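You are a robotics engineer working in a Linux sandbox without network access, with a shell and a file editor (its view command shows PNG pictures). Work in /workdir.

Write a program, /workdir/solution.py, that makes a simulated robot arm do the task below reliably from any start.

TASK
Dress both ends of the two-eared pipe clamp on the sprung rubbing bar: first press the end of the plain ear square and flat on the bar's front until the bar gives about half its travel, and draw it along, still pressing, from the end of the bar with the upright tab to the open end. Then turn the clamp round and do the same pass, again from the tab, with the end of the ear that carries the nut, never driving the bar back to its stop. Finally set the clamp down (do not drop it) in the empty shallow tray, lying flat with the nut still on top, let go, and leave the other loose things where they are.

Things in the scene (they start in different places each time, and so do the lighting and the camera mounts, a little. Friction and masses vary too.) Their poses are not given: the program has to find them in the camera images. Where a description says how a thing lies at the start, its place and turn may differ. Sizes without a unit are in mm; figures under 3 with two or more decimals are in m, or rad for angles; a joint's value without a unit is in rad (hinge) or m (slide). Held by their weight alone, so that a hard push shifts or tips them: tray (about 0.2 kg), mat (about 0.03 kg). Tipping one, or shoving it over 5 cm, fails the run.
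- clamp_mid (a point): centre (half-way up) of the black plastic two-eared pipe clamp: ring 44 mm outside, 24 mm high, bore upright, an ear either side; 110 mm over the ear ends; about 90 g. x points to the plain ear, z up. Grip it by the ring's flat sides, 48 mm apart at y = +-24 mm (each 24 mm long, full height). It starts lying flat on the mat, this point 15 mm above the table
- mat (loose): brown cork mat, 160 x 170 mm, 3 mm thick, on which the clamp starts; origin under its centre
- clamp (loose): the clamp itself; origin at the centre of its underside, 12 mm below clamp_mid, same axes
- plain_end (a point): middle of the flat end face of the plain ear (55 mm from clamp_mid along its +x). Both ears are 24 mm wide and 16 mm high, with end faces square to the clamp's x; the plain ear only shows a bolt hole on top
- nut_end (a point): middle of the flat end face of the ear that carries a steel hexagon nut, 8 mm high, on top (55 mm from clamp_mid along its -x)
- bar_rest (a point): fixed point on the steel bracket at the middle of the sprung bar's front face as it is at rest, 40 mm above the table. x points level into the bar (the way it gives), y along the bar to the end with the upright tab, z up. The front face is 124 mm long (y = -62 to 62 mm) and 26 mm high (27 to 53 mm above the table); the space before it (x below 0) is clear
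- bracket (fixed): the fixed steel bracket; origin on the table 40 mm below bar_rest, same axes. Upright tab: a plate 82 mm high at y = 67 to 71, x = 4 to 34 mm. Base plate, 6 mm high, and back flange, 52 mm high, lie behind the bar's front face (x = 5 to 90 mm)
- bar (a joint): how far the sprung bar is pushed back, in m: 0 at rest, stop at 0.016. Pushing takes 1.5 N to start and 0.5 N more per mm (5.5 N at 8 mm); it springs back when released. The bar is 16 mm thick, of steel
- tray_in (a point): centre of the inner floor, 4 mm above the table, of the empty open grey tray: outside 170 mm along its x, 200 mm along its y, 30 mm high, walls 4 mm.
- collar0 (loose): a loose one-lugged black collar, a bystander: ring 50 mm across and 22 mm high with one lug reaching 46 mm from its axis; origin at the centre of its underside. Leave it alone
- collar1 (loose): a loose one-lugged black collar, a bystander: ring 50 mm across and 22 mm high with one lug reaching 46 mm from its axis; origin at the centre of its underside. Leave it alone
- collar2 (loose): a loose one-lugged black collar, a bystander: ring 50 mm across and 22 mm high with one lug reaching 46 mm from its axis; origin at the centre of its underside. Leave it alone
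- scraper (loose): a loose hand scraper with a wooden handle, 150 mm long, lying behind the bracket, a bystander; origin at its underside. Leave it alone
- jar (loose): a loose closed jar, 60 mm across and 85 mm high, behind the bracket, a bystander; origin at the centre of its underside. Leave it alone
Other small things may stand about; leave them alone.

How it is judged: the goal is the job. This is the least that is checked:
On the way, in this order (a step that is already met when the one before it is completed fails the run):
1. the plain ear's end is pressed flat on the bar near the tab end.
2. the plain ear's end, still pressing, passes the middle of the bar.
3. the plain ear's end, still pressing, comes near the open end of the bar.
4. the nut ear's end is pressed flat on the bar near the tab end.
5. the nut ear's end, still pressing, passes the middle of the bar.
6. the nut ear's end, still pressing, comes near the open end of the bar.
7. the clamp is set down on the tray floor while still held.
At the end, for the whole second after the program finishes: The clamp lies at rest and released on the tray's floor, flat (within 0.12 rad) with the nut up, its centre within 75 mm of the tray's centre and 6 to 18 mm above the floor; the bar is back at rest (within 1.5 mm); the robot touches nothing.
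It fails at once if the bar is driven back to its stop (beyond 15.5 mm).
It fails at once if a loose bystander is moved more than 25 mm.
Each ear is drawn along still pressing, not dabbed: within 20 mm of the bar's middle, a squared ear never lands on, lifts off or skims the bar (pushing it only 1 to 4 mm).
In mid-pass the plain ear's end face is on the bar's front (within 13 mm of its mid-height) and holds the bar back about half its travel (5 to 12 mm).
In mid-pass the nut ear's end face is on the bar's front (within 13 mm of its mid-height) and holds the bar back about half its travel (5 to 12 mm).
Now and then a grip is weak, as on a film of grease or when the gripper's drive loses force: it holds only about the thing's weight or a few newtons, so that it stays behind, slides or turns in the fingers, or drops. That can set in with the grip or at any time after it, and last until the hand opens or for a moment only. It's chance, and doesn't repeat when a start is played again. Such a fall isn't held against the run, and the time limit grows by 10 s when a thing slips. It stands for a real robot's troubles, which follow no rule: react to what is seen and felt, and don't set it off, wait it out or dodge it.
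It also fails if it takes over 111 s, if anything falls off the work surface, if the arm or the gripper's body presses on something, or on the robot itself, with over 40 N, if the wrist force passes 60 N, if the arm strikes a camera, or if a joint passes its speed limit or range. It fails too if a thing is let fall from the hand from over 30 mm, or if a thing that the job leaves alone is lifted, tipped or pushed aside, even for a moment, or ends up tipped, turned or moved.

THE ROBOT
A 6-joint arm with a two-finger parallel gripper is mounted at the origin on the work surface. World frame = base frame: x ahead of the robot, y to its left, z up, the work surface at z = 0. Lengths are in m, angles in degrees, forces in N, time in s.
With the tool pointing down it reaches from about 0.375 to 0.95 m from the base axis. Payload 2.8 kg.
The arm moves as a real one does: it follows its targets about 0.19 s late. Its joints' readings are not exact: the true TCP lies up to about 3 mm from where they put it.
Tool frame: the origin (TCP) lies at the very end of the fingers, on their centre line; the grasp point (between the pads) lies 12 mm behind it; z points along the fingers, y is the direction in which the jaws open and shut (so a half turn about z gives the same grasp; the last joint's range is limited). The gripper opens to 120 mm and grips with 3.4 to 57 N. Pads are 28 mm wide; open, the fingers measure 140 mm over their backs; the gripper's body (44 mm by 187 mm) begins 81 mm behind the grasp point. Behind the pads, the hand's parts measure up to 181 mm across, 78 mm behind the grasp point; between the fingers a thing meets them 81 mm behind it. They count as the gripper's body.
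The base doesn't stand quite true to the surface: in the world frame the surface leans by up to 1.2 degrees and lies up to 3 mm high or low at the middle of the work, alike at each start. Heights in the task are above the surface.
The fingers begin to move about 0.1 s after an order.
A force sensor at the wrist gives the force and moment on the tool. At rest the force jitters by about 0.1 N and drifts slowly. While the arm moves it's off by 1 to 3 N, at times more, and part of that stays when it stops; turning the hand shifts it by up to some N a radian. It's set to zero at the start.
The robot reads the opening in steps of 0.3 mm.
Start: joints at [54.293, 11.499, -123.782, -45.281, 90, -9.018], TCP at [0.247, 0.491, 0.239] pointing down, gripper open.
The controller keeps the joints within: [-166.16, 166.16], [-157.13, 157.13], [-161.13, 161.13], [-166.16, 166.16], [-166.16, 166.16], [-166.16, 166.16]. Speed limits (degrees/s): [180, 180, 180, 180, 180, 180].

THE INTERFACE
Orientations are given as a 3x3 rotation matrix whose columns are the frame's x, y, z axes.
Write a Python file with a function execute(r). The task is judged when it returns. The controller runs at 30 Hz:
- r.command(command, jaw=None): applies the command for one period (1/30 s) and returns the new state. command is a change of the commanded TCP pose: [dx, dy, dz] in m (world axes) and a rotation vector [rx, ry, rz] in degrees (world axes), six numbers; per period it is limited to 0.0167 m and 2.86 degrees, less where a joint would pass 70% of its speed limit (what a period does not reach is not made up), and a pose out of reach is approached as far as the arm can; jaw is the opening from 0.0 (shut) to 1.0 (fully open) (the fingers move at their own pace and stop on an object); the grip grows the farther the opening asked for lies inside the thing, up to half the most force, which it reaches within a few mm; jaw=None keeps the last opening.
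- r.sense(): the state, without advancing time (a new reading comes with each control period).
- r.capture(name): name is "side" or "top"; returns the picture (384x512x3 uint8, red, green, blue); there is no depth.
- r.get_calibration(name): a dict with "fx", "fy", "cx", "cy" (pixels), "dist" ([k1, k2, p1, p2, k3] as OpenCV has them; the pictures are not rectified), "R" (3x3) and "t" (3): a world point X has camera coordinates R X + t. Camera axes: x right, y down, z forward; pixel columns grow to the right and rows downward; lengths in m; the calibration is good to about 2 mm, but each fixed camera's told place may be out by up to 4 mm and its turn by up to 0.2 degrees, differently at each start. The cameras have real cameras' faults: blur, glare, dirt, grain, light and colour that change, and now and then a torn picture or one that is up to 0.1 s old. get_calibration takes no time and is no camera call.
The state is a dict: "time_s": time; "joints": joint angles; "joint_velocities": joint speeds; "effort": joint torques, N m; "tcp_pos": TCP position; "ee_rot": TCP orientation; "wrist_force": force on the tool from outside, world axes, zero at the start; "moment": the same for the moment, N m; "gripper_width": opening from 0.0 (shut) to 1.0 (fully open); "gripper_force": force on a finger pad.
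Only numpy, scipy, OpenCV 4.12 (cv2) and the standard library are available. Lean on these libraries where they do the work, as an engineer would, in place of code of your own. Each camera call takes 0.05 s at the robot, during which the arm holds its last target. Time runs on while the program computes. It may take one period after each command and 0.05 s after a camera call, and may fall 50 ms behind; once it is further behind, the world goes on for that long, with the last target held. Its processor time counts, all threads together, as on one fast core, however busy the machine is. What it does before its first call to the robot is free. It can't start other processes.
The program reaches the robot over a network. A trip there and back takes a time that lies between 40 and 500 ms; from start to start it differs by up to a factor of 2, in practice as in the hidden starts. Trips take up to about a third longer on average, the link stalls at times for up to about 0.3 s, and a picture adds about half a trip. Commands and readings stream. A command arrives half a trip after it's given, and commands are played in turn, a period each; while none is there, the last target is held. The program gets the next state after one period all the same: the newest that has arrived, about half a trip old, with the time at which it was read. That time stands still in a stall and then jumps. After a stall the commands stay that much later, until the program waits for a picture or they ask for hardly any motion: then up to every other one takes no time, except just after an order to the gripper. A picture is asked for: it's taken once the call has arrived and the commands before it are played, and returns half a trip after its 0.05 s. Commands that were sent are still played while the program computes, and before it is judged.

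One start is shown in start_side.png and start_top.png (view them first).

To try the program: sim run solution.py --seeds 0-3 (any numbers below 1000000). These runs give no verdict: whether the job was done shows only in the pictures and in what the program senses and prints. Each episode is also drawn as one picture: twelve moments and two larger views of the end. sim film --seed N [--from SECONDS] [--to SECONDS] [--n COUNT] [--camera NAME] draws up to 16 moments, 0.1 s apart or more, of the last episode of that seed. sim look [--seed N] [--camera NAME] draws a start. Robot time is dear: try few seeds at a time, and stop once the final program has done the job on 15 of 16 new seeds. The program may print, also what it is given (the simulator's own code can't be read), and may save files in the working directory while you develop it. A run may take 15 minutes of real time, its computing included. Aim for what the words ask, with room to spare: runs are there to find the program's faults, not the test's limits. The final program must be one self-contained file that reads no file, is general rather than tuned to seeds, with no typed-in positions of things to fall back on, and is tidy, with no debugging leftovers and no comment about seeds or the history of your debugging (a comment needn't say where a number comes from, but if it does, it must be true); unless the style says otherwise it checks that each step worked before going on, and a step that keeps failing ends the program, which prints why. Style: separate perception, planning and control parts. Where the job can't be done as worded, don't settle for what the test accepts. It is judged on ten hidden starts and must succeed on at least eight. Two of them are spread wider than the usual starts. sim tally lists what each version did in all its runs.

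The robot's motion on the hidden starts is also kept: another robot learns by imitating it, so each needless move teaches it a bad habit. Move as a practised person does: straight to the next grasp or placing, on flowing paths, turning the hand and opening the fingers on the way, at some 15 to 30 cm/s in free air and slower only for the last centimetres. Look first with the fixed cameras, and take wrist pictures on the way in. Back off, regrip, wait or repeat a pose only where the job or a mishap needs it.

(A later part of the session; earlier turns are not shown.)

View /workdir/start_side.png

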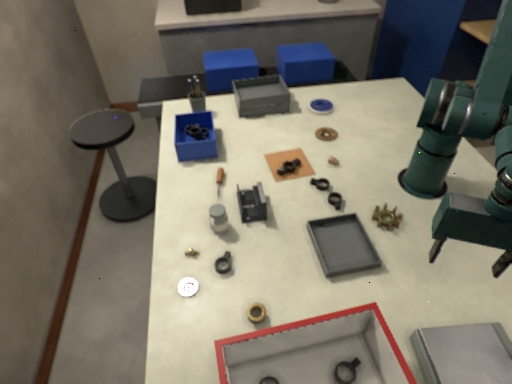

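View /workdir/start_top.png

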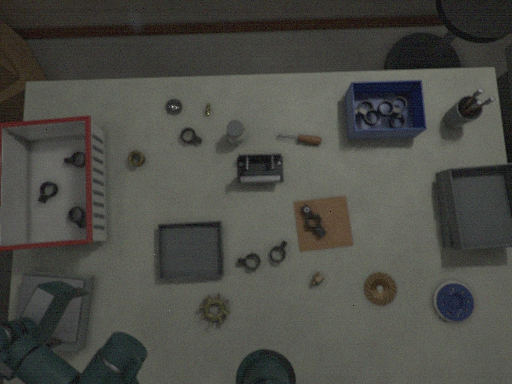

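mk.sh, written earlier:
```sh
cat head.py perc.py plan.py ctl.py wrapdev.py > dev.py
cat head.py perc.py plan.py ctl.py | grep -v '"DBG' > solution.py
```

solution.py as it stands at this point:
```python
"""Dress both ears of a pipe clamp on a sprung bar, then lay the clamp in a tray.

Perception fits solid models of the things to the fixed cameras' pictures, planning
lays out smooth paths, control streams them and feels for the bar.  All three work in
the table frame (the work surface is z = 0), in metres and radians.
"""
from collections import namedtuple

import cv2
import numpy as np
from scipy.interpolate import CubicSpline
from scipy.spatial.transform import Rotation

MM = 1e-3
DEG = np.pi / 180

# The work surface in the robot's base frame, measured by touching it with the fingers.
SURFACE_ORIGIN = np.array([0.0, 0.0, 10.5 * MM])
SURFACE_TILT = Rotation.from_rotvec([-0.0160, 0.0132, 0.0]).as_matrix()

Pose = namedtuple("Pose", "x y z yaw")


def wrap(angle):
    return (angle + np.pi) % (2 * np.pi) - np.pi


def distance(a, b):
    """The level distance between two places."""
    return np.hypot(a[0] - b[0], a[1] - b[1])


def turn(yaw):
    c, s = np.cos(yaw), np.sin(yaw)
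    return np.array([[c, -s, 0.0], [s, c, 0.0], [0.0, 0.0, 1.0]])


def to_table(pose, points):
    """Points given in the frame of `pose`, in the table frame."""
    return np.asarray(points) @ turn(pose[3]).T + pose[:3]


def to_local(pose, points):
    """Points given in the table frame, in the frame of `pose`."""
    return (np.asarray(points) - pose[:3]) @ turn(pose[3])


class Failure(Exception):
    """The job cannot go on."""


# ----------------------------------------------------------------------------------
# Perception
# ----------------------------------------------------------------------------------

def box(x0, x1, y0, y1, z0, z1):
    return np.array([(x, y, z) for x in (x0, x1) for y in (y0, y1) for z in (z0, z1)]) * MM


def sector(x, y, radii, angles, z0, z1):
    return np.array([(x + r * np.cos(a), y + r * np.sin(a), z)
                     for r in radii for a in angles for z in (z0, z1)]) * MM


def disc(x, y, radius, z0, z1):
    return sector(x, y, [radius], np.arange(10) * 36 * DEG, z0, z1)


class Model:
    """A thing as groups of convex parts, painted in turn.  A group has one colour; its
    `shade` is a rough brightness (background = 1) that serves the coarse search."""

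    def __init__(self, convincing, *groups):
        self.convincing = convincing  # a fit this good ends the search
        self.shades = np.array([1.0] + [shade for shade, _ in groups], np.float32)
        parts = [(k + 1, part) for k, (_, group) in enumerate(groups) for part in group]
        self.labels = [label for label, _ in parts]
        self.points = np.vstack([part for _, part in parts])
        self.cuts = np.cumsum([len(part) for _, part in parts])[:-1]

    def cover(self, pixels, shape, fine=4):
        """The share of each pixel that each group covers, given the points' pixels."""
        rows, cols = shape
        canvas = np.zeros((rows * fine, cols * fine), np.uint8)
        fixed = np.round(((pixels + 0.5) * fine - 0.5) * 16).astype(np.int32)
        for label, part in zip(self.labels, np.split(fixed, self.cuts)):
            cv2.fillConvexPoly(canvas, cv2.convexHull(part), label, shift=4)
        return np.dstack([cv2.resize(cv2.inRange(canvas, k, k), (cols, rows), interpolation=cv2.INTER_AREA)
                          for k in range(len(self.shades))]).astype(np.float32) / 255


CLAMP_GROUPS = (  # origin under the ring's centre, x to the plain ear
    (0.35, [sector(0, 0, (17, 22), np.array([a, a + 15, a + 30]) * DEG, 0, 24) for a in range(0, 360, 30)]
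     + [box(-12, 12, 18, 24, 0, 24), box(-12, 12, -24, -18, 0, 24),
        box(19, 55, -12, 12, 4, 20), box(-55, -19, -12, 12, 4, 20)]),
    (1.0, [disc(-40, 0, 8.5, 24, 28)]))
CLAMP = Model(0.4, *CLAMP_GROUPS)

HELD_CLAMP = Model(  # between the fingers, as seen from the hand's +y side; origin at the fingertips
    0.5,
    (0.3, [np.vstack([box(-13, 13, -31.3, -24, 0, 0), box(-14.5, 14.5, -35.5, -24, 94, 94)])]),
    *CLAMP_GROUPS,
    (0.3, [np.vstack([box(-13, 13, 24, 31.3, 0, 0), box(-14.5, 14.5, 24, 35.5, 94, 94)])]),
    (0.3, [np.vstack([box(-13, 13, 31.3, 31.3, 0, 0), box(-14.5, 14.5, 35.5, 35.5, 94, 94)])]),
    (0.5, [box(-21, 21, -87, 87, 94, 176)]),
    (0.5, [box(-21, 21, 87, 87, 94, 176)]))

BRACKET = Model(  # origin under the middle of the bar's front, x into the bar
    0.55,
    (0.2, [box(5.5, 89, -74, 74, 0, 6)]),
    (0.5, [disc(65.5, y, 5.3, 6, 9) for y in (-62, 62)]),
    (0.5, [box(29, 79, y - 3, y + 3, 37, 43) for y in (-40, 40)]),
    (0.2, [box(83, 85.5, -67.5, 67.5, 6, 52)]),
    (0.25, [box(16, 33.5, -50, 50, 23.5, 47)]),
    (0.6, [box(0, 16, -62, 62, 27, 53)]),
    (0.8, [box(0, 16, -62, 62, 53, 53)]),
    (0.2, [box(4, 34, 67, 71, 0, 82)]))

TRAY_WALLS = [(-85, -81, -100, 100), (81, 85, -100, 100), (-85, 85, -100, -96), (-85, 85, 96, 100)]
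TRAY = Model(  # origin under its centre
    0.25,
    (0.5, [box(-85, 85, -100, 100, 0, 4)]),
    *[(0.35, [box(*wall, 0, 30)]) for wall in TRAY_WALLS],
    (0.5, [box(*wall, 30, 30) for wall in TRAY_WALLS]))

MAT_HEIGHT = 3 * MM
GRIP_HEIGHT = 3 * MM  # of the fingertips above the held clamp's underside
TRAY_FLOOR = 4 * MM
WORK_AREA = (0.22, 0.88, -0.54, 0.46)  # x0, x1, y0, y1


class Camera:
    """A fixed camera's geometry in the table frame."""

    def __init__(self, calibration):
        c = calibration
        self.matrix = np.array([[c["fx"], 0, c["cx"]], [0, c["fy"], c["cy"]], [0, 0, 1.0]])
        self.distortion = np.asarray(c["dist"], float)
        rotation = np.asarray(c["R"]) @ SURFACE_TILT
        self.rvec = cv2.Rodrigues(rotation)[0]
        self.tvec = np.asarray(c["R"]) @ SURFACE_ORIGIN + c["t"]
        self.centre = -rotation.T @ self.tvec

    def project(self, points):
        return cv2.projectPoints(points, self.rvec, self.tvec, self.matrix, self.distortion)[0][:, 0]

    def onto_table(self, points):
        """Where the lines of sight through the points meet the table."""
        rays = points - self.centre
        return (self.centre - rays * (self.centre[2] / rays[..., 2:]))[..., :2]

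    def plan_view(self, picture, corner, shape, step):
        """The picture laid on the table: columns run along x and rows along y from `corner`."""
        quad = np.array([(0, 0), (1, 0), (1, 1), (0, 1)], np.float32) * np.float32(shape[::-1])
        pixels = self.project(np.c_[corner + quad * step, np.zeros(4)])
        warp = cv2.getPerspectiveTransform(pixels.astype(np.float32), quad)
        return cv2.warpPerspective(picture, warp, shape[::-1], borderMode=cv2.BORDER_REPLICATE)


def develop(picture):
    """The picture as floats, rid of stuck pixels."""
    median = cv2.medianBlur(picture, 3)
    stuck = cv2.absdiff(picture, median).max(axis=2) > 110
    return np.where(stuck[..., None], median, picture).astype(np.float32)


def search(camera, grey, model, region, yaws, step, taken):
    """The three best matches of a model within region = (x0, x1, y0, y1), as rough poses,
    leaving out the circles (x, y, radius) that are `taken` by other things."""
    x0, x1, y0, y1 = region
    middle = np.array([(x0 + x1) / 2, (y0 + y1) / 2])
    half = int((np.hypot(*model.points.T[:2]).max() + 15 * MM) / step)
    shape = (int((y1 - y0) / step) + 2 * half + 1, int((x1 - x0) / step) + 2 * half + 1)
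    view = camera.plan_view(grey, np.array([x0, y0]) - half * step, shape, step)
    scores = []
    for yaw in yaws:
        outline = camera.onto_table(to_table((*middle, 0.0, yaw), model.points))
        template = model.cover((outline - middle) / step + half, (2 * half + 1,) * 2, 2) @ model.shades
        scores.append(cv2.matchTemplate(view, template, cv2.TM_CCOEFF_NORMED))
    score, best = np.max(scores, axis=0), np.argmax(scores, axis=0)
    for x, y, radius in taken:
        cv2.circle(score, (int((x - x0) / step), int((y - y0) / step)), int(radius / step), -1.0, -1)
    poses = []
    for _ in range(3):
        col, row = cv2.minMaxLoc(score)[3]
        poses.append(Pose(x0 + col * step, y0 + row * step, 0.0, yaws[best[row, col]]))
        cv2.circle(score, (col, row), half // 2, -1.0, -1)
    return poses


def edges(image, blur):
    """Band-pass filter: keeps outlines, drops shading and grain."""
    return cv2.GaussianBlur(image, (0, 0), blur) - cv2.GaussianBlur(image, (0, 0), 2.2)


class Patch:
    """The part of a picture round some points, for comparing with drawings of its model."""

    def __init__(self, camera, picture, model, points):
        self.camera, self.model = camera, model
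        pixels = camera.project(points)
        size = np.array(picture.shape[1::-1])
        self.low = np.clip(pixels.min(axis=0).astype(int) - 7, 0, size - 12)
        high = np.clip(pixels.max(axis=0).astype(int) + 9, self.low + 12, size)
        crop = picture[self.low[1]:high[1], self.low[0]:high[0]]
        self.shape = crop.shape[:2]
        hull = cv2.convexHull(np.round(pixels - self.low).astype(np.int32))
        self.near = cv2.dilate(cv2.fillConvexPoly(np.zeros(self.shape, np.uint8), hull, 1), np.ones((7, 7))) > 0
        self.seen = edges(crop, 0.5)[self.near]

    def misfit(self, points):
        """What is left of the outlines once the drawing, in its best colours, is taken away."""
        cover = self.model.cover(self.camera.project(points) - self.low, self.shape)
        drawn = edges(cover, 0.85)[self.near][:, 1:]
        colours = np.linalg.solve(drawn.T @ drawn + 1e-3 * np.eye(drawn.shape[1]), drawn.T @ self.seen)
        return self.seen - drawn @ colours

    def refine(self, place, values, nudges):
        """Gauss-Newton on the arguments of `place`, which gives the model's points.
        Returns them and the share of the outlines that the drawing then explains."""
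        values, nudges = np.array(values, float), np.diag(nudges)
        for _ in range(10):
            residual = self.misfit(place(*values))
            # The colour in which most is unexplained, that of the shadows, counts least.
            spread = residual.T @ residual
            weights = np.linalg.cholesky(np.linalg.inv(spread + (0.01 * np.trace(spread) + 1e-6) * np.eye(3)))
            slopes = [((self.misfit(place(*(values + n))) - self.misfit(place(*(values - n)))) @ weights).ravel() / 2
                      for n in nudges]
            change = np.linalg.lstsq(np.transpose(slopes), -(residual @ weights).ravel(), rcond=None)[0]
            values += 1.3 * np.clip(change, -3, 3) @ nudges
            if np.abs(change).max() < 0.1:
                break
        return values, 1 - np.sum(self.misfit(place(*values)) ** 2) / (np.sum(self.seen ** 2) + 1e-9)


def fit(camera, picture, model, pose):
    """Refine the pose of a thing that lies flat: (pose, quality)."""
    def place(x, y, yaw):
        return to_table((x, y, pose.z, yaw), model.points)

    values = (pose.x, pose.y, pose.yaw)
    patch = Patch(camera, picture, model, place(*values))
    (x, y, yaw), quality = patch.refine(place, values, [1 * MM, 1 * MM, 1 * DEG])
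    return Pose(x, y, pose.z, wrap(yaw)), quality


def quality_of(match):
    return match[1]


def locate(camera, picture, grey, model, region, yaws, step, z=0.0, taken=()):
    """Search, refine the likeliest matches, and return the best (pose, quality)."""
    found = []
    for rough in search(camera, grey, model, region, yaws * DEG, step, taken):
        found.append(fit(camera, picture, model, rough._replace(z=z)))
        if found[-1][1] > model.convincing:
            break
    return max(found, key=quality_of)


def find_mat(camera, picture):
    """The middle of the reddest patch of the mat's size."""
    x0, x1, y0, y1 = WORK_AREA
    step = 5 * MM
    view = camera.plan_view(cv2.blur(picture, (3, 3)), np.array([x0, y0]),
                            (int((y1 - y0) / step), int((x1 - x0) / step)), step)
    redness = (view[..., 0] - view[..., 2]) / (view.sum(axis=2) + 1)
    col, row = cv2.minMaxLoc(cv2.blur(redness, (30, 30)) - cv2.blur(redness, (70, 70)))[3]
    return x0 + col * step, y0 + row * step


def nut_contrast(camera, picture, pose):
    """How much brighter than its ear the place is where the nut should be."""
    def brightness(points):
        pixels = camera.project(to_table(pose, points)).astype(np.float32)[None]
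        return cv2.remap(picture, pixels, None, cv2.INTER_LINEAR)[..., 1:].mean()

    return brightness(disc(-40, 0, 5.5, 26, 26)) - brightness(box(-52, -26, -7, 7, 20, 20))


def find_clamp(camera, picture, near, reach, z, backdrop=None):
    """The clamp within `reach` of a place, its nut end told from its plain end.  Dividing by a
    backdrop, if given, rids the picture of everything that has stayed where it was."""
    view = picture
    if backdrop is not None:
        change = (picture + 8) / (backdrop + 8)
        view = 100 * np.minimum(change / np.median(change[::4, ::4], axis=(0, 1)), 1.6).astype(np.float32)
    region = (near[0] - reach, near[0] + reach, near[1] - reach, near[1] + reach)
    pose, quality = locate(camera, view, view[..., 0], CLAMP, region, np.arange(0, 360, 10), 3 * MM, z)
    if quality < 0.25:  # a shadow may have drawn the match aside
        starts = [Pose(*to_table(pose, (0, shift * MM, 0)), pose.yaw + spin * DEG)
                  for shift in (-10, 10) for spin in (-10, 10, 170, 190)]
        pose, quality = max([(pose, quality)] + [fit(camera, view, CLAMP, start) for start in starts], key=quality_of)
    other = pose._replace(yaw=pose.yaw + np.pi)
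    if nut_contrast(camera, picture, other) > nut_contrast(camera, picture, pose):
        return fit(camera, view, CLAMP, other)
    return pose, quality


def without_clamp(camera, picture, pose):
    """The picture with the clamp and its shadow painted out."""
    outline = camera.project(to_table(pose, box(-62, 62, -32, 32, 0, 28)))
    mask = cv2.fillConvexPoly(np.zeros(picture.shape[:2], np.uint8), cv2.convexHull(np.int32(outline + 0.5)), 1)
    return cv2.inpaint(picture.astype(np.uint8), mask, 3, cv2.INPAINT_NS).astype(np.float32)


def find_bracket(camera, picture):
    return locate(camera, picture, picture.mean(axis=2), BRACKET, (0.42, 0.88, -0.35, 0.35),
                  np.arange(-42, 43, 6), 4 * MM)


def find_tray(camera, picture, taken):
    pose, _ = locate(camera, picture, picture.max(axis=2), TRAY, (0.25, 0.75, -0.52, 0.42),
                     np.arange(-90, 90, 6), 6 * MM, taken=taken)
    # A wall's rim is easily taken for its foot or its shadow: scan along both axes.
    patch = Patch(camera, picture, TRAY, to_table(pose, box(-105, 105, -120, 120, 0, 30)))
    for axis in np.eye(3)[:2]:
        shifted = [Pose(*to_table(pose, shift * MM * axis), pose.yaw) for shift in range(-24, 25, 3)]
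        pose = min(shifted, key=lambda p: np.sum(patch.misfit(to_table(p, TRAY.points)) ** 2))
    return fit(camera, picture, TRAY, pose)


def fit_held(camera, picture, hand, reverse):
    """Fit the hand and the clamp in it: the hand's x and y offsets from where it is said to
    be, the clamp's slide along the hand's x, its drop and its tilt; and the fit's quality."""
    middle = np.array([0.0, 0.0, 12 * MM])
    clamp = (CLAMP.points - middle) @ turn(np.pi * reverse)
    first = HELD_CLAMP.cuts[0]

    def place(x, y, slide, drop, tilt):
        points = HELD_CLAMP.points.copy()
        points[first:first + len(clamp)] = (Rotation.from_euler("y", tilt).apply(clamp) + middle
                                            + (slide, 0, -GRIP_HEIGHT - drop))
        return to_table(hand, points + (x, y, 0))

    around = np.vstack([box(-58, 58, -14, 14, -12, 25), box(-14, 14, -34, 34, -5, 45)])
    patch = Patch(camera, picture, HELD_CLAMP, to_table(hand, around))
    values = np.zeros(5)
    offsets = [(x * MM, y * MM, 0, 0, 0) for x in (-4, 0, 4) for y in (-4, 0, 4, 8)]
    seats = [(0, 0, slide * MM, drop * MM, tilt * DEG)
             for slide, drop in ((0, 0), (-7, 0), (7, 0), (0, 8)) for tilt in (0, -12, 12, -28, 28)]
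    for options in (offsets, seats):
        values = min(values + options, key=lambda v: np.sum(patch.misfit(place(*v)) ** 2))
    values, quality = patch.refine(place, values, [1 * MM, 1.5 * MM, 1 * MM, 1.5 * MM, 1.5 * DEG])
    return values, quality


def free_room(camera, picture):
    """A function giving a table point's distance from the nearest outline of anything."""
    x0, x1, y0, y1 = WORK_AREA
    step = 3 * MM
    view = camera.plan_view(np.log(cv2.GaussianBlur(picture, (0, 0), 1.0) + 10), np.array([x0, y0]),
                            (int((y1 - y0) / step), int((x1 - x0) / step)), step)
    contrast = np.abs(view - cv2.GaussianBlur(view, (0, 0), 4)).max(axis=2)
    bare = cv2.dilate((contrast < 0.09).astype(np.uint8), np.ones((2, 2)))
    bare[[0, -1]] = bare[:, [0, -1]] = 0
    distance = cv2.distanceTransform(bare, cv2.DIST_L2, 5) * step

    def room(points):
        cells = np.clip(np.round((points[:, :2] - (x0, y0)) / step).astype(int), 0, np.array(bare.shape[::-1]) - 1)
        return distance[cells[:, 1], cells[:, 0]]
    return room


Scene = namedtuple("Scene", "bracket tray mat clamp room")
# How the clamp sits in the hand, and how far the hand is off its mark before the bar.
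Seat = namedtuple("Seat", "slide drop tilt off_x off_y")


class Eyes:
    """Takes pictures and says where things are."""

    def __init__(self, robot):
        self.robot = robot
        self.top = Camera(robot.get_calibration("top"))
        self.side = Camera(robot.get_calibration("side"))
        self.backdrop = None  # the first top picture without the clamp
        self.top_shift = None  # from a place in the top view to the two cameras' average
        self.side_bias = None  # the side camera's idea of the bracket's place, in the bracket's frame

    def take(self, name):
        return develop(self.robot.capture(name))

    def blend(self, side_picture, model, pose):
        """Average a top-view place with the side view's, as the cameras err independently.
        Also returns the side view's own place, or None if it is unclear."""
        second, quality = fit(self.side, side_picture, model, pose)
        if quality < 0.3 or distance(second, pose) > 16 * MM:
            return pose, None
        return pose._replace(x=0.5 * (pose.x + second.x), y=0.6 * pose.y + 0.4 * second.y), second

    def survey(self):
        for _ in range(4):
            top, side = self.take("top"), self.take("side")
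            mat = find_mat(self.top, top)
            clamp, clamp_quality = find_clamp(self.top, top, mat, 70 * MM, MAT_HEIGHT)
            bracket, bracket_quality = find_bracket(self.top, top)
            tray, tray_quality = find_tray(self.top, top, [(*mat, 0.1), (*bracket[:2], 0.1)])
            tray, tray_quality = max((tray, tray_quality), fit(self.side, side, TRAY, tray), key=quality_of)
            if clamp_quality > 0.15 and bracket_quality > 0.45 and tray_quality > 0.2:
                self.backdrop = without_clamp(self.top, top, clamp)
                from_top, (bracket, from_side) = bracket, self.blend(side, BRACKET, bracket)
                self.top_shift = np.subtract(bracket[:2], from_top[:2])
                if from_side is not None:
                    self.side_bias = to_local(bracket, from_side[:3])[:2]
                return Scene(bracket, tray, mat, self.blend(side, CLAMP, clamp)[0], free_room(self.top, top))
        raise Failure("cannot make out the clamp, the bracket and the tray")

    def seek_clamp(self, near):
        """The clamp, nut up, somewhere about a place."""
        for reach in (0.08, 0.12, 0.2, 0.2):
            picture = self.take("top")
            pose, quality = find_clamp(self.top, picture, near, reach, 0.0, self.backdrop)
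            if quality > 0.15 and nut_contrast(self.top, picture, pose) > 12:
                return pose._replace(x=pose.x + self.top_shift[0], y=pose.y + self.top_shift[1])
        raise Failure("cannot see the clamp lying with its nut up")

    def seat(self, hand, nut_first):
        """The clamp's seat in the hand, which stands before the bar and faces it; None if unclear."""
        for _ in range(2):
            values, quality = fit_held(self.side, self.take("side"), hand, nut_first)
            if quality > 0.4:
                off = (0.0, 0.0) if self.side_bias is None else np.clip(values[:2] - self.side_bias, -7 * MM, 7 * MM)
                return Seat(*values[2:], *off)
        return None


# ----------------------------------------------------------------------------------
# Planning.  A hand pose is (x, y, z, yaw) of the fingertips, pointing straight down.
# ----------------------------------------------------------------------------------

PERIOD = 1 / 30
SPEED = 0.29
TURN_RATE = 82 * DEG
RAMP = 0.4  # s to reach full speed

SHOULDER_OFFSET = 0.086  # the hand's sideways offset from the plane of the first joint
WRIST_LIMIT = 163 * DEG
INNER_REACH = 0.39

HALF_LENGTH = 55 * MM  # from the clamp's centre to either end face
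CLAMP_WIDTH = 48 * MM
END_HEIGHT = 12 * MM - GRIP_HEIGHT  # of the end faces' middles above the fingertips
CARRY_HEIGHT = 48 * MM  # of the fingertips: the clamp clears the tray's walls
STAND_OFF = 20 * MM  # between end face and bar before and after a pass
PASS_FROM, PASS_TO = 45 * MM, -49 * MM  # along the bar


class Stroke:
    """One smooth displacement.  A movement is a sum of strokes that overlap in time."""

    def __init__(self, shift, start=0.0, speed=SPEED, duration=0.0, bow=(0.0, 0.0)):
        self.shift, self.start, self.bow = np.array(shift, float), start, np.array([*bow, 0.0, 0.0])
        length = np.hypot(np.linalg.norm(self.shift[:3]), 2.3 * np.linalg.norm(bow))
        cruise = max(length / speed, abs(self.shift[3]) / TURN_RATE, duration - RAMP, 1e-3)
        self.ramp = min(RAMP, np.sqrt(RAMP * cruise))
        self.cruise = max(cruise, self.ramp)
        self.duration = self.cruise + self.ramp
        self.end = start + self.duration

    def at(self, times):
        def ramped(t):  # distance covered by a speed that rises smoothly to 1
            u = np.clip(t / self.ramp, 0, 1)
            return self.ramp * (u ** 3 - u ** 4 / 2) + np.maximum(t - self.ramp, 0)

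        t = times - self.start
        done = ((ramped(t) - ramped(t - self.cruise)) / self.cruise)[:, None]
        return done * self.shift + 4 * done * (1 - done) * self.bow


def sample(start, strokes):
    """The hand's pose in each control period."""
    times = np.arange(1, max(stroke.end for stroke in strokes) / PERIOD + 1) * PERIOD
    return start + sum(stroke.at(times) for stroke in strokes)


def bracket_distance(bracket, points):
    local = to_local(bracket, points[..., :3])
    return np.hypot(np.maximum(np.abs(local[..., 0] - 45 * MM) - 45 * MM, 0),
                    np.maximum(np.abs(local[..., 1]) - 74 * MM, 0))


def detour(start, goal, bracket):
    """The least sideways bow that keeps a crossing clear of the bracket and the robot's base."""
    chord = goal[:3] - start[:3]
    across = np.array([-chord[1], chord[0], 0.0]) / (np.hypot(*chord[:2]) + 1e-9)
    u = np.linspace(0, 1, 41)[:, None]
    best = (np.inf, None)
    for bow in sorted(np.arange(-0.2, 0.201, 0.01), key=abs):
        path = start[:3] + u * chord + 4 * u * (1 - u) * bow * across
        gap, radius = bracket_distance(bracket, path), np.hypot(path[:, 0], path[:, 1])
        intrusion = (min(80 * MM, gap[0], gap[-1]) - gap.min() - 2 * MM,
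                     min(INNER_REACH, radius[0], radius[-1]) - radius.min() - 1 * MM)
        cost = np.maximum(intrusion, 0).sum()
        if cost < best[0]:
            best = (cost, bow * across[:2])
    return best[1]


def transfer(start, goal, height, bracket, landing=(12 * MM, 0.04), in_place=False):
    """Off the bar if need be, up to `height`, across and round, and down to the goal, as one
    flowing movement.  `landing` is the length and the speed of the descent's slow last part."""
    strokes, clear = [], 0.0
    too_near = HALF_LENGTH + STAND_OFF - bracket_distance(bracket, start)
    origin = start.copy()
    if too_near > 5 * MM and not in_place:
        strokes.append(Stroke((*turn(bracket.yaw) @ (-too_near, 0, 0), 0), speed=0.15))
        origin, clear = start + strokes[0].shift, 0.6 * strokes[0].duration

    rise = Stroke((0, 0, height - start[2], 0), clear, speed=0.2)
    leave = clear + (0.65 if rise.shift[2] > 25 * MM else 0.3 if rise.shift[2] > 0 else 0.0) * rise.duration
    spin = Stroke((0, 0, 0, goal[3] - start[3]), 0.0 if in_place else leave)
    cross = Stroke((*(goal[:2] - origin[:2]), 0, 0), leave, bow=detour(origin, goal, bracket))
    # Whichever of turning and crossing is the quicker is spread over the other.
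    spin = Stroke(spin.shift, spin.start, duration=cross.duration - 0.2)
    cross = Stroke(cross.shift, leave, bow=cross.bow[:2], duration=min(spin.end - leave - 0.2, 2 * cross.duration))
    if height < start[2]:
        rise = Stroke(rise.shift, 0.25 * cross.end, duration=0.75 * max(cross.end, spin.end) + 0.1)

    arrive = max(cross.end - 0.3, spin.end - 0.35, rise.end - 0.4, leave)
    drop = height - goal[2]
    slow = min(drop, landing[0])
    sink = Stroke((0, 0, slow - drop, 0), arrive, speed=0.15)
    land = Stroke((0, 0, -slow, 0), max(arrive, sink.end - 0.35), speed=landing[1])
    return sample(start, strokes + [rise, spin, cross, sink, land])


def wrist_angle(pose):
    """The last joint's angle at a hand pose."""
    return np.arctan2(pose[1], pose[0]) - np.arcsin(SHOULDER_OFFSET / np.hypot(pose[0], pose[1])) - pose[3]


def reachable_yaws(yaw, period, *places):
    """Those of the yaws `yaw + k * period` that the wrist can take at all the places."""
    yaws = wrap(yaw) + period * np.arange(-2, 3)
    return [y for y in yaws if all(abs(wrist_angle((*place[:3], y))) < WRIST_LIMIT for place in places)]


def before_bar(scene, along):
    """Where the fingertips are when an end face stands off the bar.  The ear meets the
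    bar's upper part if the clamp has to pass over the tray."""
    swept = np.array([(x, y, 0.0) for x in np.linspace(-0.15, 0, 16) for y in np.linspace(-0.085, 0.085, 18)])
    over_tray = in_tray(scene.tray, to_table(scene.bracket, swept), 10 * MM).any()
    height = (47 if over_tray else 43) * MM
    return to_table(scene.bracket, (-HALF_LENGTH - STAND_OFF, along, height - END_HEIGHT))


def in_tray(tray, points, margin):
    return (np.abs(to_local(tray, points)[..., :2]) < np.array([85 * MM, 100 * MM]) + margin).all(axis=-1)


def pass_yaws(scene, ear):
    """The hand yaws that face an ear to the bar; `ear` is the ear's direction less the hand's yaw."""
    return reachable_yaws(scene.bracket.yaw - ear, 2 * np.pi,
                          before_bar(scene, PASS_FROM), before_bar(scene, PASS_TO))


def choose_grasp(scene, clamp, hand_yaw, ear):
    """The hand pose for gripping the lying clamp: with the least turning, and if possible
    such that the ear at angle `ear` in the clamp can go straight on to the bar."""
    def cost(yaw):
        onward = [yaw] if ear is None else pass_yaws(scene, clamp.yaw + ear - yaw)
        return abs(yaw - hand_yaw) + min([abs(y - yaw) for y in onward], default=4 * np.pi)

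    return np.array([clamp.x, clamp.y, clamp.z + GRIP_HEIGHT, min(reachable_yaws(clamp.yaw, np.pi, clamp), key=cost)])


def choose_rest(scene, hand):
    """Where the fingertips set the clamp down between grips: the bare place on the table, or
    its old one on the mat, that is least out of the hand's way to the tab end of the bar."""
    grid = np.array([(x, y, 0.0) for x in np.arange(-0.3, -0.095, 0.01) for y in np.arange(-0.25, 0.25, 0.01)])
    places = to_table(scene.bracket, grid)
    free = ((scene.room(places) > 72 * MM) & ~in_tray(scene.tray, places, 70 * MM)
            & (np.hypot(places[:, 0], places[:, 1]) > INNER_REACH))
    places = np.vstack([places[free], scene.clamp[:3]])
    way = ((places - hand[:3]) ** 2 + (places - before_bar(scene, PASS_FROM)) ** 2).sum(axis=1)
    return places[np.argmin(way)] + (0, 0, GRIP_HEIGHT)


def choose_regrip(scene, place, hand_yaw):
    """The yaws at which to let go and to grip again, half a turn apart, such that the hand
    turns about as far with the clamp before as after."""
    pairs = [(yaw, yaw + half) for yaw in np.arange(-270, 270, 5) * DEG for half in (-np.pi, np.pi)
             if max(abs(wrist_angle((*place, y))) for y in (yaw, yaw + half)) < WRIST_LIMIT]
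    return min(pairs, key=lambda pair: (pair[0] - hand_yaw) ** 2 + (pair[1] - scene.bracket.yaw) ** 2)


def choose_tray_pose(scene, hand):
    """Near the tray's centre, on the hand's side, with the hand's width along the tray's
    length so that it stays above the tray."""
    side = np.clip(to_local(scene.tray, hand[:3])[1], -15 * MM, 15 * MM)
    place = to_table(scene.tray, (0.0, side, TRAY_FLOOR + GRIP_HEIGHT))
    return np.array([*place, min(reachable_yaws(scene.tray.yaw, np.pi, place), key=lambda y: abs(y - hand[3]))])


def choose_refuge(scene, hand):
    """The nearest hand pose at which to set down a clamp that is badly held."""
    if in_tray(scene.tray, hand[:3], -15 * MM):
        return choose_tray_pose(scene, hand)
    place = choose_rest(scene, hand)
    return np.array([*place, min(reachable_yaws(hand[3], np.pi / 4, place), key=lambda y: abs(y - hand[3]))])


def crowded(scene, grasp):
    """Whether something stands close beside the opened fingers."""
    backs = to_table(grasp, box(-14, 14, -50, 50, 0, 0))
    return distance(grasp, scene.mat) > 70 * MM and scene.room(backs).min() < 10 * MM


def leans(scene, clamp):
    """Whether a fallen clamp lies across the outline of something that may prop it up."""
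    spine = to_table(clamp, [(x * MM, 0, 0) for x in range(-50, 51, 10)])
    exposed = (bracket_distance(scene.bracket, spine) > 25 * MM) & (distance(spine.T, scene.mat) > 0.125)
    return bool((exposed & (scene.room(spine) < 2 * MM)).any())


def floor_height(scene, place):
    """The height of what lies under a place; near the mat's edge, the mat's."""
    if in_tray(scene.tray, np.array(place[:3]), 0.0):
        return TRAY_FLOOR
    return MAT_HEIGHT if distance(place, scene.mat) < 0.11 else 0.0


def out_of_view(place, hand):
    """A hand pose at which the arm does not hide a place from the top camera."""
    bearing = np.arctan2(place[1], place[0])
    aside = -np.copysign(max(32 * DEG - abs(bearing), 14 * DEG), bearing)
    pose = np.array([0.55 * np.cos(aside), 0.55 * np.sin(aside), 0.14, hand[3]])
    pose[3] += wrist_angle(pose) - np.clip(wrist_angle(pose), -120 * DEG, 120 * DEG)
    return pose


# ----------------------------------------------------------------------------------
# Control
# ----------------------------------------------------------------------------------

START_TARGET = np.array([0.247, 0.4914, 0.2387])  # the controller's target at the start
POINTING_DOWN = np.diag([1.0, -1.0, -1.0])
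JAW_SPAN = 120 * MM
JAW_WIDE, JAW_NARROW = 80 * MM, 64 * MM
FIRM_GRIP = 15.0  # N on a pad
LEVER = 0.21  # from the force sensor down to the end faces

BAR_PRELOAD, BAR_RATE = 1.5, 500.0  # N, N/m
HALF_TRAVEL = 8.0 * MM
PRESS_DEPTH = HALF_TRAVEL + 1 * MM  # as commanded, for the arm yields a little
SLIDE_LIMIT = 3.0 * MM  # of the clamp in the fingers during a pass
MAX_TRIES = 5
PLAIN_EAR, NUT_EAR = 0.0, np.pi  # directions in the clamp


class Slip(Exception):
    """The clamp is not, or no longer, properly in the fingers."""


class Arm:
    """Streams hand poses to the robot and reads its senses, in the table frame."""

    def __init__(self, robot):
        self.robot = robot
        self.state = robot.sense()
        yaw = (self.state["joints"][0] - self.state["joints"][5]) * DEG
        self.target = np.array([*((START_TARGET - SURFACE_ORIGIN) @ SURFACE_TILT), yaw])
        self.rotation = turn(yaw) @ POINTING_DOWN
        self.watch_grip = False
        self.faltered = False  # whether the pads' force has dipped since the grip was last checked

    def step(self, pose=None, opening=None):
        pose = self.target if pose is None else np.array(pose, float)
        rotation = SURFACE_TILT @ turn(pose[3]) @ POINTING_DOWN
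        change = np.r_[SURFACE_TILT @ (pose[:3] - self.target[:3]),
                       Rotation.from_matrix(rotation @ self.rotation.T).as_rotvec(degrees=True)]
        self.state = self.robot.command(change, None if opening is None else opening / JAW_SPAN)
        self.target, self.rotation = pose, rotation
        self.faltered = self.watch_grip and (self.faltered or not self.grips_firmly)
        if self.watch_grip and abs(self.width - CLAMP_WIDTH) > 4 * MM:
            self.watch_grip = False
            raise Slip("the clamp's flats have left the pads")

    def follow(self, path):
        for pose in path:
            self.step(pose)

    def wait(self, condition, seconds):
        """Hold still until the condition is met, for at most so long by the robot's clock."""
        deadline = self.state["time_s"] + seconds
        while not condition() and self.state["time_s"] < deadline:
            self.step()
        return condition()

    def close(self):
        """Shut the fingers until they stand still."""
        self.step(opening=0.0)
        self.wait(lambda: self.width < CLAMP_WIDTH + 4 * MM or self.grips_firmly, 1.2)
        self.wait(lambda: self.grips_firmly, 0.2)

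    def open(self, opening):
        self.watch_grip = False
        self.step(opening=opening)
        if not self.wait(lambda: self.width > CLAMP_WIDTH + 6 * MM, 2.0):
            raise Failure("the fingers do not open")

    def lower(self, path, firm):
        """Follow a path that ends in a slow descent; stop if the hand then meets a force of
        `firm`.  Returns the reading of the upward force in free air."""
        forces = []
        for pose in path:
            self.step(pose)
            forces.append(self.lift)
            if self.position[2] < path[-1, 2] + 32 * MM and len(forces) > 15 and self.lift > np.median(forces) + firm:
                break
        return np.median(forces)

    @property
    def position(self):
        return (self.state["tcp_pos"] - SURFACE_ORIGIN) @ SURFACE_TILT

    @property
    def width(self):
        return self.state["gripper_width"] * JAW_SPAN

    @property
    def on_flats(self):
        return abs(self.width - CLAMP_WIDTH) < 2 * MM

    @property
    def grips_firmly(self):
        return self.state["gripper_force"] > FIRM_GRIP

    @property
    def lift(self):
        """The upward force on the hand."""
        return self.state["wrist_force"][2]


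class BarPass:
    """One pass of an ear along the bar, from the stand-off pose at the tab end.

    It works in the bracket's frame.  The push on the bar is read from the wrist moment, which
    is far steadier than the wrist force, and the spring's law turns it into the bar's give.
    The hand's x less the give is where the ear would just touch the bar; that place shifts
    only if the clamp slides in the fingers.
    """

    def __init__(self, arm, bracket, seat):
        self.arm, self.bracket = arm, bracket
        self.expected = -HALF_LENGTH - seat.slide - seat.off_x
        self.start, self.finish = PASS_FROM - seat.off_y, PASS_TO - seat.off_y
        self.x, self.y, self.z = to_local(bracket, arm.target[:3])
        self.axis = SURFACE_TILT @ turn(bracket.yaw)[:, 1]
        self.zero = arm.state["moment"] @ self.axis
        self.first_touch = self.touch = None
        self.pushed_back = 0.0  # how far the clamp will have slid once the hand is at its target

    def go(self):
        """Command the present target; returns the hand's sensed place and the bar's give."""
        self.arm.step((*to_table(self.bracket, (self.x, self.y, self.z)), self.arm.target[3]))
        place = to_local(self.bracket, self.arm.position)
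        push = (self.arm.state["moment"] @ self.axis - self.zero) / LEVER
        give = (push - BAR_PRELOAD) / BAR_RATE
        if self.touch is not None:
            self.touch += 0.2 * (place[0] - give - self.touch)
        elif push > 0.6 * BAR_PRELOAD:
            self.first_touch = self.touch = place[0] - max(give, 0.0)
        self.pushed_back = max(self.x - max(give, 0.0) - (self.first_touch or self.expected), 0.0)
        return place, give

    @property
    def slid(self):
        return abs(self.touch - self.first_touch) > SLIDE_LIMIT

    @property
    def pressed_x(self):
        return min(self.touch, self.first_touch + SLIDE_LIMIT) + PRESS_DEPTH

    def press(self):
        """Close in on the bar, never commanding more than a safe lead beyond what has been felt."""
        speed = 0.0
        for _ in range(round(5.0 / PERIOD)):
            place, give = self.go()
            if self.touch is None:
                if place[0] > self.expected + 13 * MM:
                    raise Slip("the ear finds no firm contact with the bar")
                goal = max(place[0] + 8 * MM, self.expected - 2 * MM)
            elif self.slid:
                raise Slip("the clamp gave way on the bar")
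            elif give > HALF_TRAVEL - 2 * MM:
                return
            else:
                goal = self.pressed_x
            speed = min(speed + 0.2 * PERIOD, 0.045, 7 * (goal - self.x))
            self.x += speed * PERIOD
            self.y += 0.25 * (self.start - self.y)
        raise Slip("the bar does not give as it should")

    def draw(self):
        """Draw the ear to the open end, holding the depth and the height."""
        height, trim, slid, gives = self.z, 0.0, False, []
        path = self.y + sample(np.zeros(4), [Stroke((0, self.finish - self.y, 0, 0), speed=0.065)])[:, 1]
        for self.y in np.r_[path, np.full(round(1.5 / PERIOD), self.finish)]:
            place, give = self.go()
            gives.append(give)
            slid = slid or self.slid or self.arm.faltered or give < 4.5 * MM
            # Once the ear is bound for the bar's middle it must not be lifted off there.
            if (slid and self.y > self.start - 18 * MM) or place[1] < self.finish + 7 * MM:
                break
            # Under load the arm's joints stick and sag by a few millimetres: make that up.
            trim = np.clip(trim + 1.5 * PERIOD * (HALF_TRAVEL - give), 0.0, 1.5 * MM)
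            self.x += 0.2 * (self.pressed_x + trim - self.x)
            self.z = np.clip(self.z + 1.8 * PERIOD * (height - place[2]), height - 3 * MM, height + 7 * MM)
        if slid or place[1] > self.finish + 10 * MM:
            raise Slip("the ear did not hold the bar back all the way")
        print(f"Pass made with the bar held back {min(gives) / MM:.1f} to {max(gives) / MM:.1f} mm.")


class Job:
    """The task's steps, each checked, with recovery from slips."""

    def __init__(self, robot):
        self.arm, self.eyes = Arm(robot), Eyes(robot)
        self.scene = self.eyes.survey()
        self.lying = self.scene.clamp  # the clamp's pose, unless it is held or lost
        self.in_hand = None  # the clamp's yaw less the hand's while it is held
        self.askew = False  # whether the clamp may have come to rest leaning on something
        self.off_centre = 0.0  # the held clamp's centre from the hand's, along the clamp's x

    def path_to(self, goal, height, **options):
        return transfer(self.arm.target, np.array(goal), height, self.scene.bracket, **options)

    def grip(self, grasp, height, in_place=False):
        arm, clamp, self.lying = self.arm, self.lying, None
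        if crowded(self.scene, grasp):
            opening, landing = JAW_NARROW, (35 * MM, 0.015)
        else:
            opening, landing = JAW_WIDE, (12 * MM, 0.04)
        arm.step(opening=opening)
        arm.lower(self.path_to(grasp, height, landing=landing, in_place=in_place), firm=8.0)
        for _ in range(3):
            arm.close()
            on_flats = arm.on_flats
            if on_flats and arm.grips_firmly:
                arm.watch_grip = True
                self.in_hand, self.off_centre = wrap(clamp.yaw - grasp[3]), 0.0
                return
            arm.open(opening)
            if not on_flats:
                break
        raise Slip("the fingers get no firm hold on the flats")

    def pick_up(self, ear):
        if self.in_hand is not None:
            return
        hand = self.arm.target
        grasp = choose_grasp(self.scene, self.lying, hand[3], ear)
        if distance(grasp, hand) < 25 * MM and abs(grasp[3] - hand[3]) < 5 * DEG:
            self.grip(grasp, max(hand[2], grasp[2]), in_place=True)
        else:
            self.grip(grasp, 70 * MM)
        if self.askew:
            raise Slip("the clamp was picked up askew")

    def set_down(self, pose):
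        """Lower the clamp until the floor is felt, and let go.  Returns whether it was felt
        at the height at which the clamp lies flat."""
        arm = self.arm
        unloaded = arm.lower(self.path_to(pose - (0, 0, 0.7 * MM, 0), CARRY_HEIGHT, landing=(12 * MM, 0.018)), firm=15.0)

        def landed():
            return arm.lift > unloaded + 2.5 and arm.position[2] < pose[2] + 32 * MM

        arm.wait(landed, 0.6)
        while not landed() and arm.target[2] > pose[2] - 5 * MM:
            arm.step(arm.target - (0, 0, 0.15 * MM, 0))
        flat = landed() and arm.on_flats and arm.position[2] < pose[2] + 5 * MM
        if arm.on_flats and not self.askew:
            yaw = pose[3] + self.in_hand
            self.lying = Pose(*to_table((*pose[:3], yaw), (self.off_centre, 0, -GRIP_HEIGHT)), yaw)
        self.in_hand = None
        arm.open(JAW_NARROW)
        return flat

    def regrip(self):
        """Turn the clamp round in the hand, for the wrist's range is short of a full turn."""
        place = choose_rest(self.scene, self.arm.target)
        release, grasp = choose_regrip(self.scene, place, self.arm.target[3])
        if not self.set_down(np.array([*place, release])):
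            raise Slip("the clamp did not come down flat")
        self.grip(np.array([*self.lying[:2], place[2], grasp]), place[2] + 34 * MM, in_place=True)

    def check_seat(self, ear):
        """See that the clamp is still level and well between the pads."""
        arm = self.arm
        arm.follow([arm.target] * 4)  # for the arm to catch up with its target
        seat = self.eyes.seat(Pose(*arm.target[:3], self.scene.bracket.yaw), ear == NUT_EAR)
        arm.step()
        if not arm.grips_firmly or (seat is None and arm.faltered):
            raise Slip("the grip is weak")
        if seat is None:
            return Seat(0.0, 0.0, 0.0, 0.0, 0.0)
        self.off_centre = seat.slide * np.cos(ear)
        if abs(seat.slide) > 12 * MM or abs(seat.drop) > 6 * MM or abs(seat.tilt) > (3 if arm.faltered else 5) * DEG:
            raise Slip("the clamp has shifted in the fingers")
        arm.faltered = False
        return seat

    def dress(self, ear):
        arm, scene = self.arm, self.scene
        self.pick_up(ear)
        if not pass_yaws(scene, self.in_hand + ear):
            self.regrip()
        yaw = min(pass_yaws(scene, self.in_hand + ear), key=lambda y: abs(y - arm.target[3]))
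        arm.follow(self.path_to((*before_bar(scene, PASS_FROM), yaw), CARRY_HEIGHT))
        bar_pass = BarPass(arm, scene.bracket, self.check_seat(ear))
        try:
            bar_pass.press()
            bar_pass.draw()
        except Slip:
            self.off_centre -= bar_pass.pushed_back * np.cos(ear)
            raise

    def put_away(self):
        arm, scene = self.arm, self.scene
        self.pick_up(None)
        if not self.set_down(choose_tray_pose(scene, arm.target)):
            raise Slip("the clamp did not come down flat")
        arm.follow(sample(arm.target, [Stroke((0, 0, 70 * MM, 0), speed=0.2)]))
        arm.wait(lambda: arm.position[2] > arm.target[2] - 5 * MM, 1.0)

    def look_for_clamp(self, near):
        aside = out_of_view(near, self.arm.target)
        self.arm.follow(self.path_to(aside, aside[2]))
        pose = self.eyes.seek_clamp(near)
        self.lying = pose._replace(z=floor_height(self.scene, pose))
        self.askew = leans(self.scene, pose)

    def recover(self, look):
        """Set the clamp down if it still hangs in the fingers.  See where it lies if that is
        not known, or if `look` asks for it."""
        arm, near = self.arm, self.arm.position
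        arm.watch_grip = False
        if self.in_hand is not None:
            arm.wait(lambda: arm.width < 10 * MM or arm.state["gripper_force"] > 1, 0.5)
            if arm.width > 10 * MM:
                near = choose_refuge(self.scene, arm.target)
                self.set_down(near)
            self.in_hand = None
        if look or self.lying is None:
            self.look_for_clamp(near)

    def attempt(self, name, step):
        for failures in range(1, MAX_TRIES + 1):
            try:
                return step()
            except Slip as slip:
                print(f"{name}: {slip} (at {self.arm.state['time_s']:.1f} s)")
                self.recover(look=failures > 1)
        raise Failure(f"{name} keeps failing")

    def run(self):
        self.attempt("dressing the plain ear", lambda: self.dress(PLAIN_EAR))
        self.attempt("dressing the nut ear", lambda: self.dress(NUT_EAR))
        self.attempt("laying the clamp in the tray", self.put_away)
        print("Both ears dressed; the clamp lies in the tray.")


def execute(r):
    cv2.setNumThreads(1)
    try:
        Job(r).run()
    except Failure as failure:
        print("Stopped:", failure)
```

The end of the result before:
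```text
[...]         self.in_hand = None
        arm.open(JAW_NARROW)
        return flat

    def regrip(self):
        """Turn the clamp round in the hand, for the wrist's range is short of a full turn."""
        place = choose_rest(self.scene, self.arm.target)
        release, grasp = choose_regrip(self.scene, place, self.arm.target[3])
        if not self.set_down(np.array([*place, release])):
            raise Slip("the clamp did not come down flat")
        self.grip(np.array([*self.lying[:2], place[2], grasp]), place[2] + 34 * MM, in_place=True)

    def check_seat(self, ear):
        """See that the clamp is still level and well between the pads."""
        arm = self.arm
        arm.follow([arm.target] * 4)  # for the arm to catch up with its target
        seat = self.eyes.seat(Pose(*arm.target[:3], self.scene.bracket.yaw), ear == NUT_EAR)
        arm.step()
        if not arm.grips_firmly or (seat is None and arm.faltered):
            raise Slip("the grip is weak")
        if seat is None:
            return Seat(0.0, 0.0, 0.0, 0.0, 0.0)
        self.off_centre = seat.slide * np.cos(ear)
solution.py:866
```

```bash
cd /workdir; python3 - <<'E'
def sub(s,a,b):
    assert a in s,a
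    return s.replace(a,b)
s=open('head.py').read();s=sub(s,"from scipy.interpolate import CubicSpline\n","");open('head.py','w').write(s)
s=open('perc.py').read()
s=sub(s,"    distance = cv2.distanceT","    clearance = cv2.distanceT");s=sub(s,"return distance[cells","return clearance[cells")
s=sub(s,"def box(x0, x1, y0, y1, z0, z1):\n",'def box(x0, x1, y0, y1, z0, z1):\n    """The corners of a box.  The sizes of this and the other shapes are given in mm."""\n')
s=sub(s,"for comparing with drawings of its model","for comparing with drawings of a model")
open('perc.py','w').write(s)
s=open('plan.py').read()
s=sub(s,"WRIST_LIMIT = 163 * DEG\n","WRIST_LIMIT = 163 * DEG\nWRIST_RATE = 115 * DEG  # per s; the controller cuts short what is much faster\n")
s=sub(s,"STAND_OFF = 20","STAND_OFF = 22")
s=sub(s,'''def sample(start, strokes):
    """The hand's pose in each control period."""
    times = np.arange(1, max(stroke.end for stroke in strokes) / PERIOD + 1) * PERIOD
''','''def sample(start, strokes, pace=1.0):
    """The hand's pose in each control period."""
    tick = PERIOD * pace
    times = np.arange(1, max(stroke.end for stroke in strokes) / tick + 1) * tick
''')
s=sub(s,'''    return sample(start, strokes + [rise, spin, cross, sink, land])
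''','''    strokes += [rise, spin, cross, sink, land]

    # Keep the last joint within its speed and its range all the way.
    rate = np.abs(np.diff(wrist_angle(sample(start, strokes).T), prepend=wrist_angle(start))).max() / PERIOD
    path = sample(start, strokes, pace=WRIST_RATE / max(rate, WRIST_RATE))
    wrist = wrist_angle(path.T)
    path[:, 3] += wrist - np.clip(wrist, -WRIST_LIMIT - 2 * DEG, WRIST_LIMIT + 2 * DEG)
    return path
''')
open('plan.py','w').write(s)
s=open('ctl.py').read()
a=s.index('    def lower');b=s.index('    @property\n    def position')
s=s[:a]+'''    def lower(self, path, firm):
        """Follow a path that ends in a slow descent; stop if the hand then meets a force of
        `firm`.  Returns what the upward force read in free air on the way down."""
        heights = path[:, 2] - path[-1, 2]
        descent = np.flatnonzero(heights > min(heights.max(), 40 * MM) - 0.5 * MM)[-1]
        self.follow(path[:descent])
        free, previous = [self.lift], self.lift
        for pose in path[descent:]:
            self.step(pose)
            if min(previous, self.lift) > np.median(free) + firm:
                break
            if self.position[2] > path[-1, 2] + 8 * MM:
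                free.append(self.lift)
            previous = self.lift
        return np.median(free)

'''+s[b:]
s=sub(s,"        self.watch_grip = False\n        self.faltered = False ","        self.held_width = None  # the opening that is watched for while something is held\n        self.faltered = False ")
s=sub(s,'''        self.faltered = self.watch_grip and (self.faltered or not self.grips_firmly)
        if self.watch_grip and abs(self.width - CLAMP_WIDTH) > 4 * MM:
            self.watch_grip = False
            raise Slip("the clamp's flats have left the pads")
''','''        if self.held_width is not None:
            self.faltered = self.faltered or not self.grips_firmly
            if abs(self.width - self.held_width) > 4 * MM:
                self.held_width = None
                raise Slip("the clamp has slipped from the pads")
''')
s=sub(s,"        self.watch_grip = False\n        self.step(opening=opening)","        self.held_width = None\n        self.step(opening=opening)")
s=sub(s,"arm.watch_grip = True","arm.held_width, arm.faltered = CLAMP_WIDTH, False")
s=sub(s,"Shut the fingers until they stand still.","Shut the fingers until they grip, or should have.")
a=s.index('        arm, near = self.arm, self.arm.position');b=s.index('        if look or self.lying')
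s=s[:a]+'''        arm, near = self.arm, self.arm.position
        while self.in_hand is not None:
            arm.held_width = None
            arm.wait(lambda: arm.width < 10 * MM or arm.state["gripper_force"] > 1, 0.5)
            if arm.width < 10 * MM:
                self.in_hand = None
            else:
                arm.held_width = arm.width
                with suppress(Slip):  # it may yet fall on the way
                    self.set_down(choose_refuge(self.scene, arm.target))
                near = arm.position
'''+s[b:]
s=sub(s,'''        unloaded = arm.lower(self.path_to(pose - (0, 0, 0.7 * MM, 0), CARRY_HEIGHT, landing=(12 * MM, 0.018)), firm=15.0)
''','''        path = self.path_to(pose - (0, 0, 0.7 * MM, 0), CARRY_HEIGHT, landing=(12 * MM, 0.018))
        unloaded = arm.lower(path, firm=12.0)
''')
s=sub(s,"arm.lift > unloaded + 2.5 and arm.position[2] < pose[2] + 32 * MM","arm.lift > unloaded + 2.5")
s=sub(s,'''        for self.y in np.r_[path, np.full(round(1.5 / PERIOD), self.finish)]:
''','''        for y in np.r_[path, np.full(round(1.5 / PERIOD), self.finish)]:
            self.y = y
''')
s=sub(s,"for the wrist's range is short of a full turn","where the wrist's range does not allow the turn")
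open('ctl.py','w').write(s)
s=open('head.py').read();s=sub(s,"import namedtuple\n","import namedtuple\nfrom contextlib import suppress\n");open('head.py','w').write(s)
E
sh mk.sh; cat > t11.py <<'E'
exec(open('solution.py').read())
import time
rng=np.random.default_rng(0);W=np.zeros(5);G=9;R=9;n=0;t0=time.time();T=0
while n<400:
    b=Pose(rng.uniform(.5,.75),rng.uniform(-.14,.14),0,rng.uniform(-.35,.35));sg=rng.choice([-1,1])
    c=Pose(rng.uniform(.3,.64),sg*rng.uniform(.15,.44),.003,rng.uniform(-np.pi,np.pi));t=Pose(rng.uniform(.33,.62),-sg*rng.uniform(.18,.42),0,rng.uniform(-.4,.4))
    if min(np.hypot(*c[:2]),np.hypot(*t[:2]))<.4 or bracket_distance(b,np.array(c))<.08 or bracket_distance(b,np.array(t))<.11: continue
    n+=1;sc=Scene(b,t,c[:2],c,lambda p:np.ones(len(p))*(n%3>0));h=np.array([.247,.49,.24,1.105]);P=[]
    def go(g,H,**k):
        global h,T
        t1=time.time();p=transfer(h,np.array(g),H,b,**k);T=max(T,time.time()-t1);assert np.allclose(p[-1],g,atol=1e-6),(p[-1],g);P.append(np.vstack([h,p]));h=p[-1]
    g=choose_grasp(sc,c,h[3],0);go(g,.07);ih=c.yaw-g[3]
    for ear in(0,np.pi):
        if not pass_yaws(sc,ih+ear):
            pl=choose_rest(sc,h);a,bb=choose_regrip(sc,pl,h[3]);go((*pl,a),.048);go((*pl,bb),pl[2]+.034,in_place=True);ih+=np.pi
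        y=min(pass_yaws(sc,ih+ear),key=lambda y:abs(y-h[3]));go((*before_bar(sc,PASS_FROM),y),.048);h=np.array([*to_table(b,(-.047,-.049,.034)),y]);W[4]=max(W[4],abs(wrist_angle(h))/DEG)
    go(choose_tray_pose(sc,h),.048)
    for p in P:
        d=np.diff(p,axis=0);w=wrist_angle(p.T)/DEG;W[:4]=np.maximum(W[:4],[abs(w).max(),abs(np.diff(w)).max()*30,abs(d[:,3]).max()/DEG,np.linalg.norm(d[:,:3],axis=1).max()*30])
        R=min(R,np.hypot(*p.T[:2]).min());gap=bracket_distance(b,p);m=(p[:,2]<.1)&(np.arange(len(p))>14);G=min(G,gap[m].min())
print('J6,J6rate,rot/period,speed,J6 pass',W.round(2),'gap',G,'radius',R,'plan time',T)
E
python3 t11.py
```

```text
J6,J6rate,rot/period,speed,J6 pass [165.   115.27   2.73   0.41 163.23] gap 0.016029416883961936 radius 0.38164138181614343 plan time 0.007155418395996094
```

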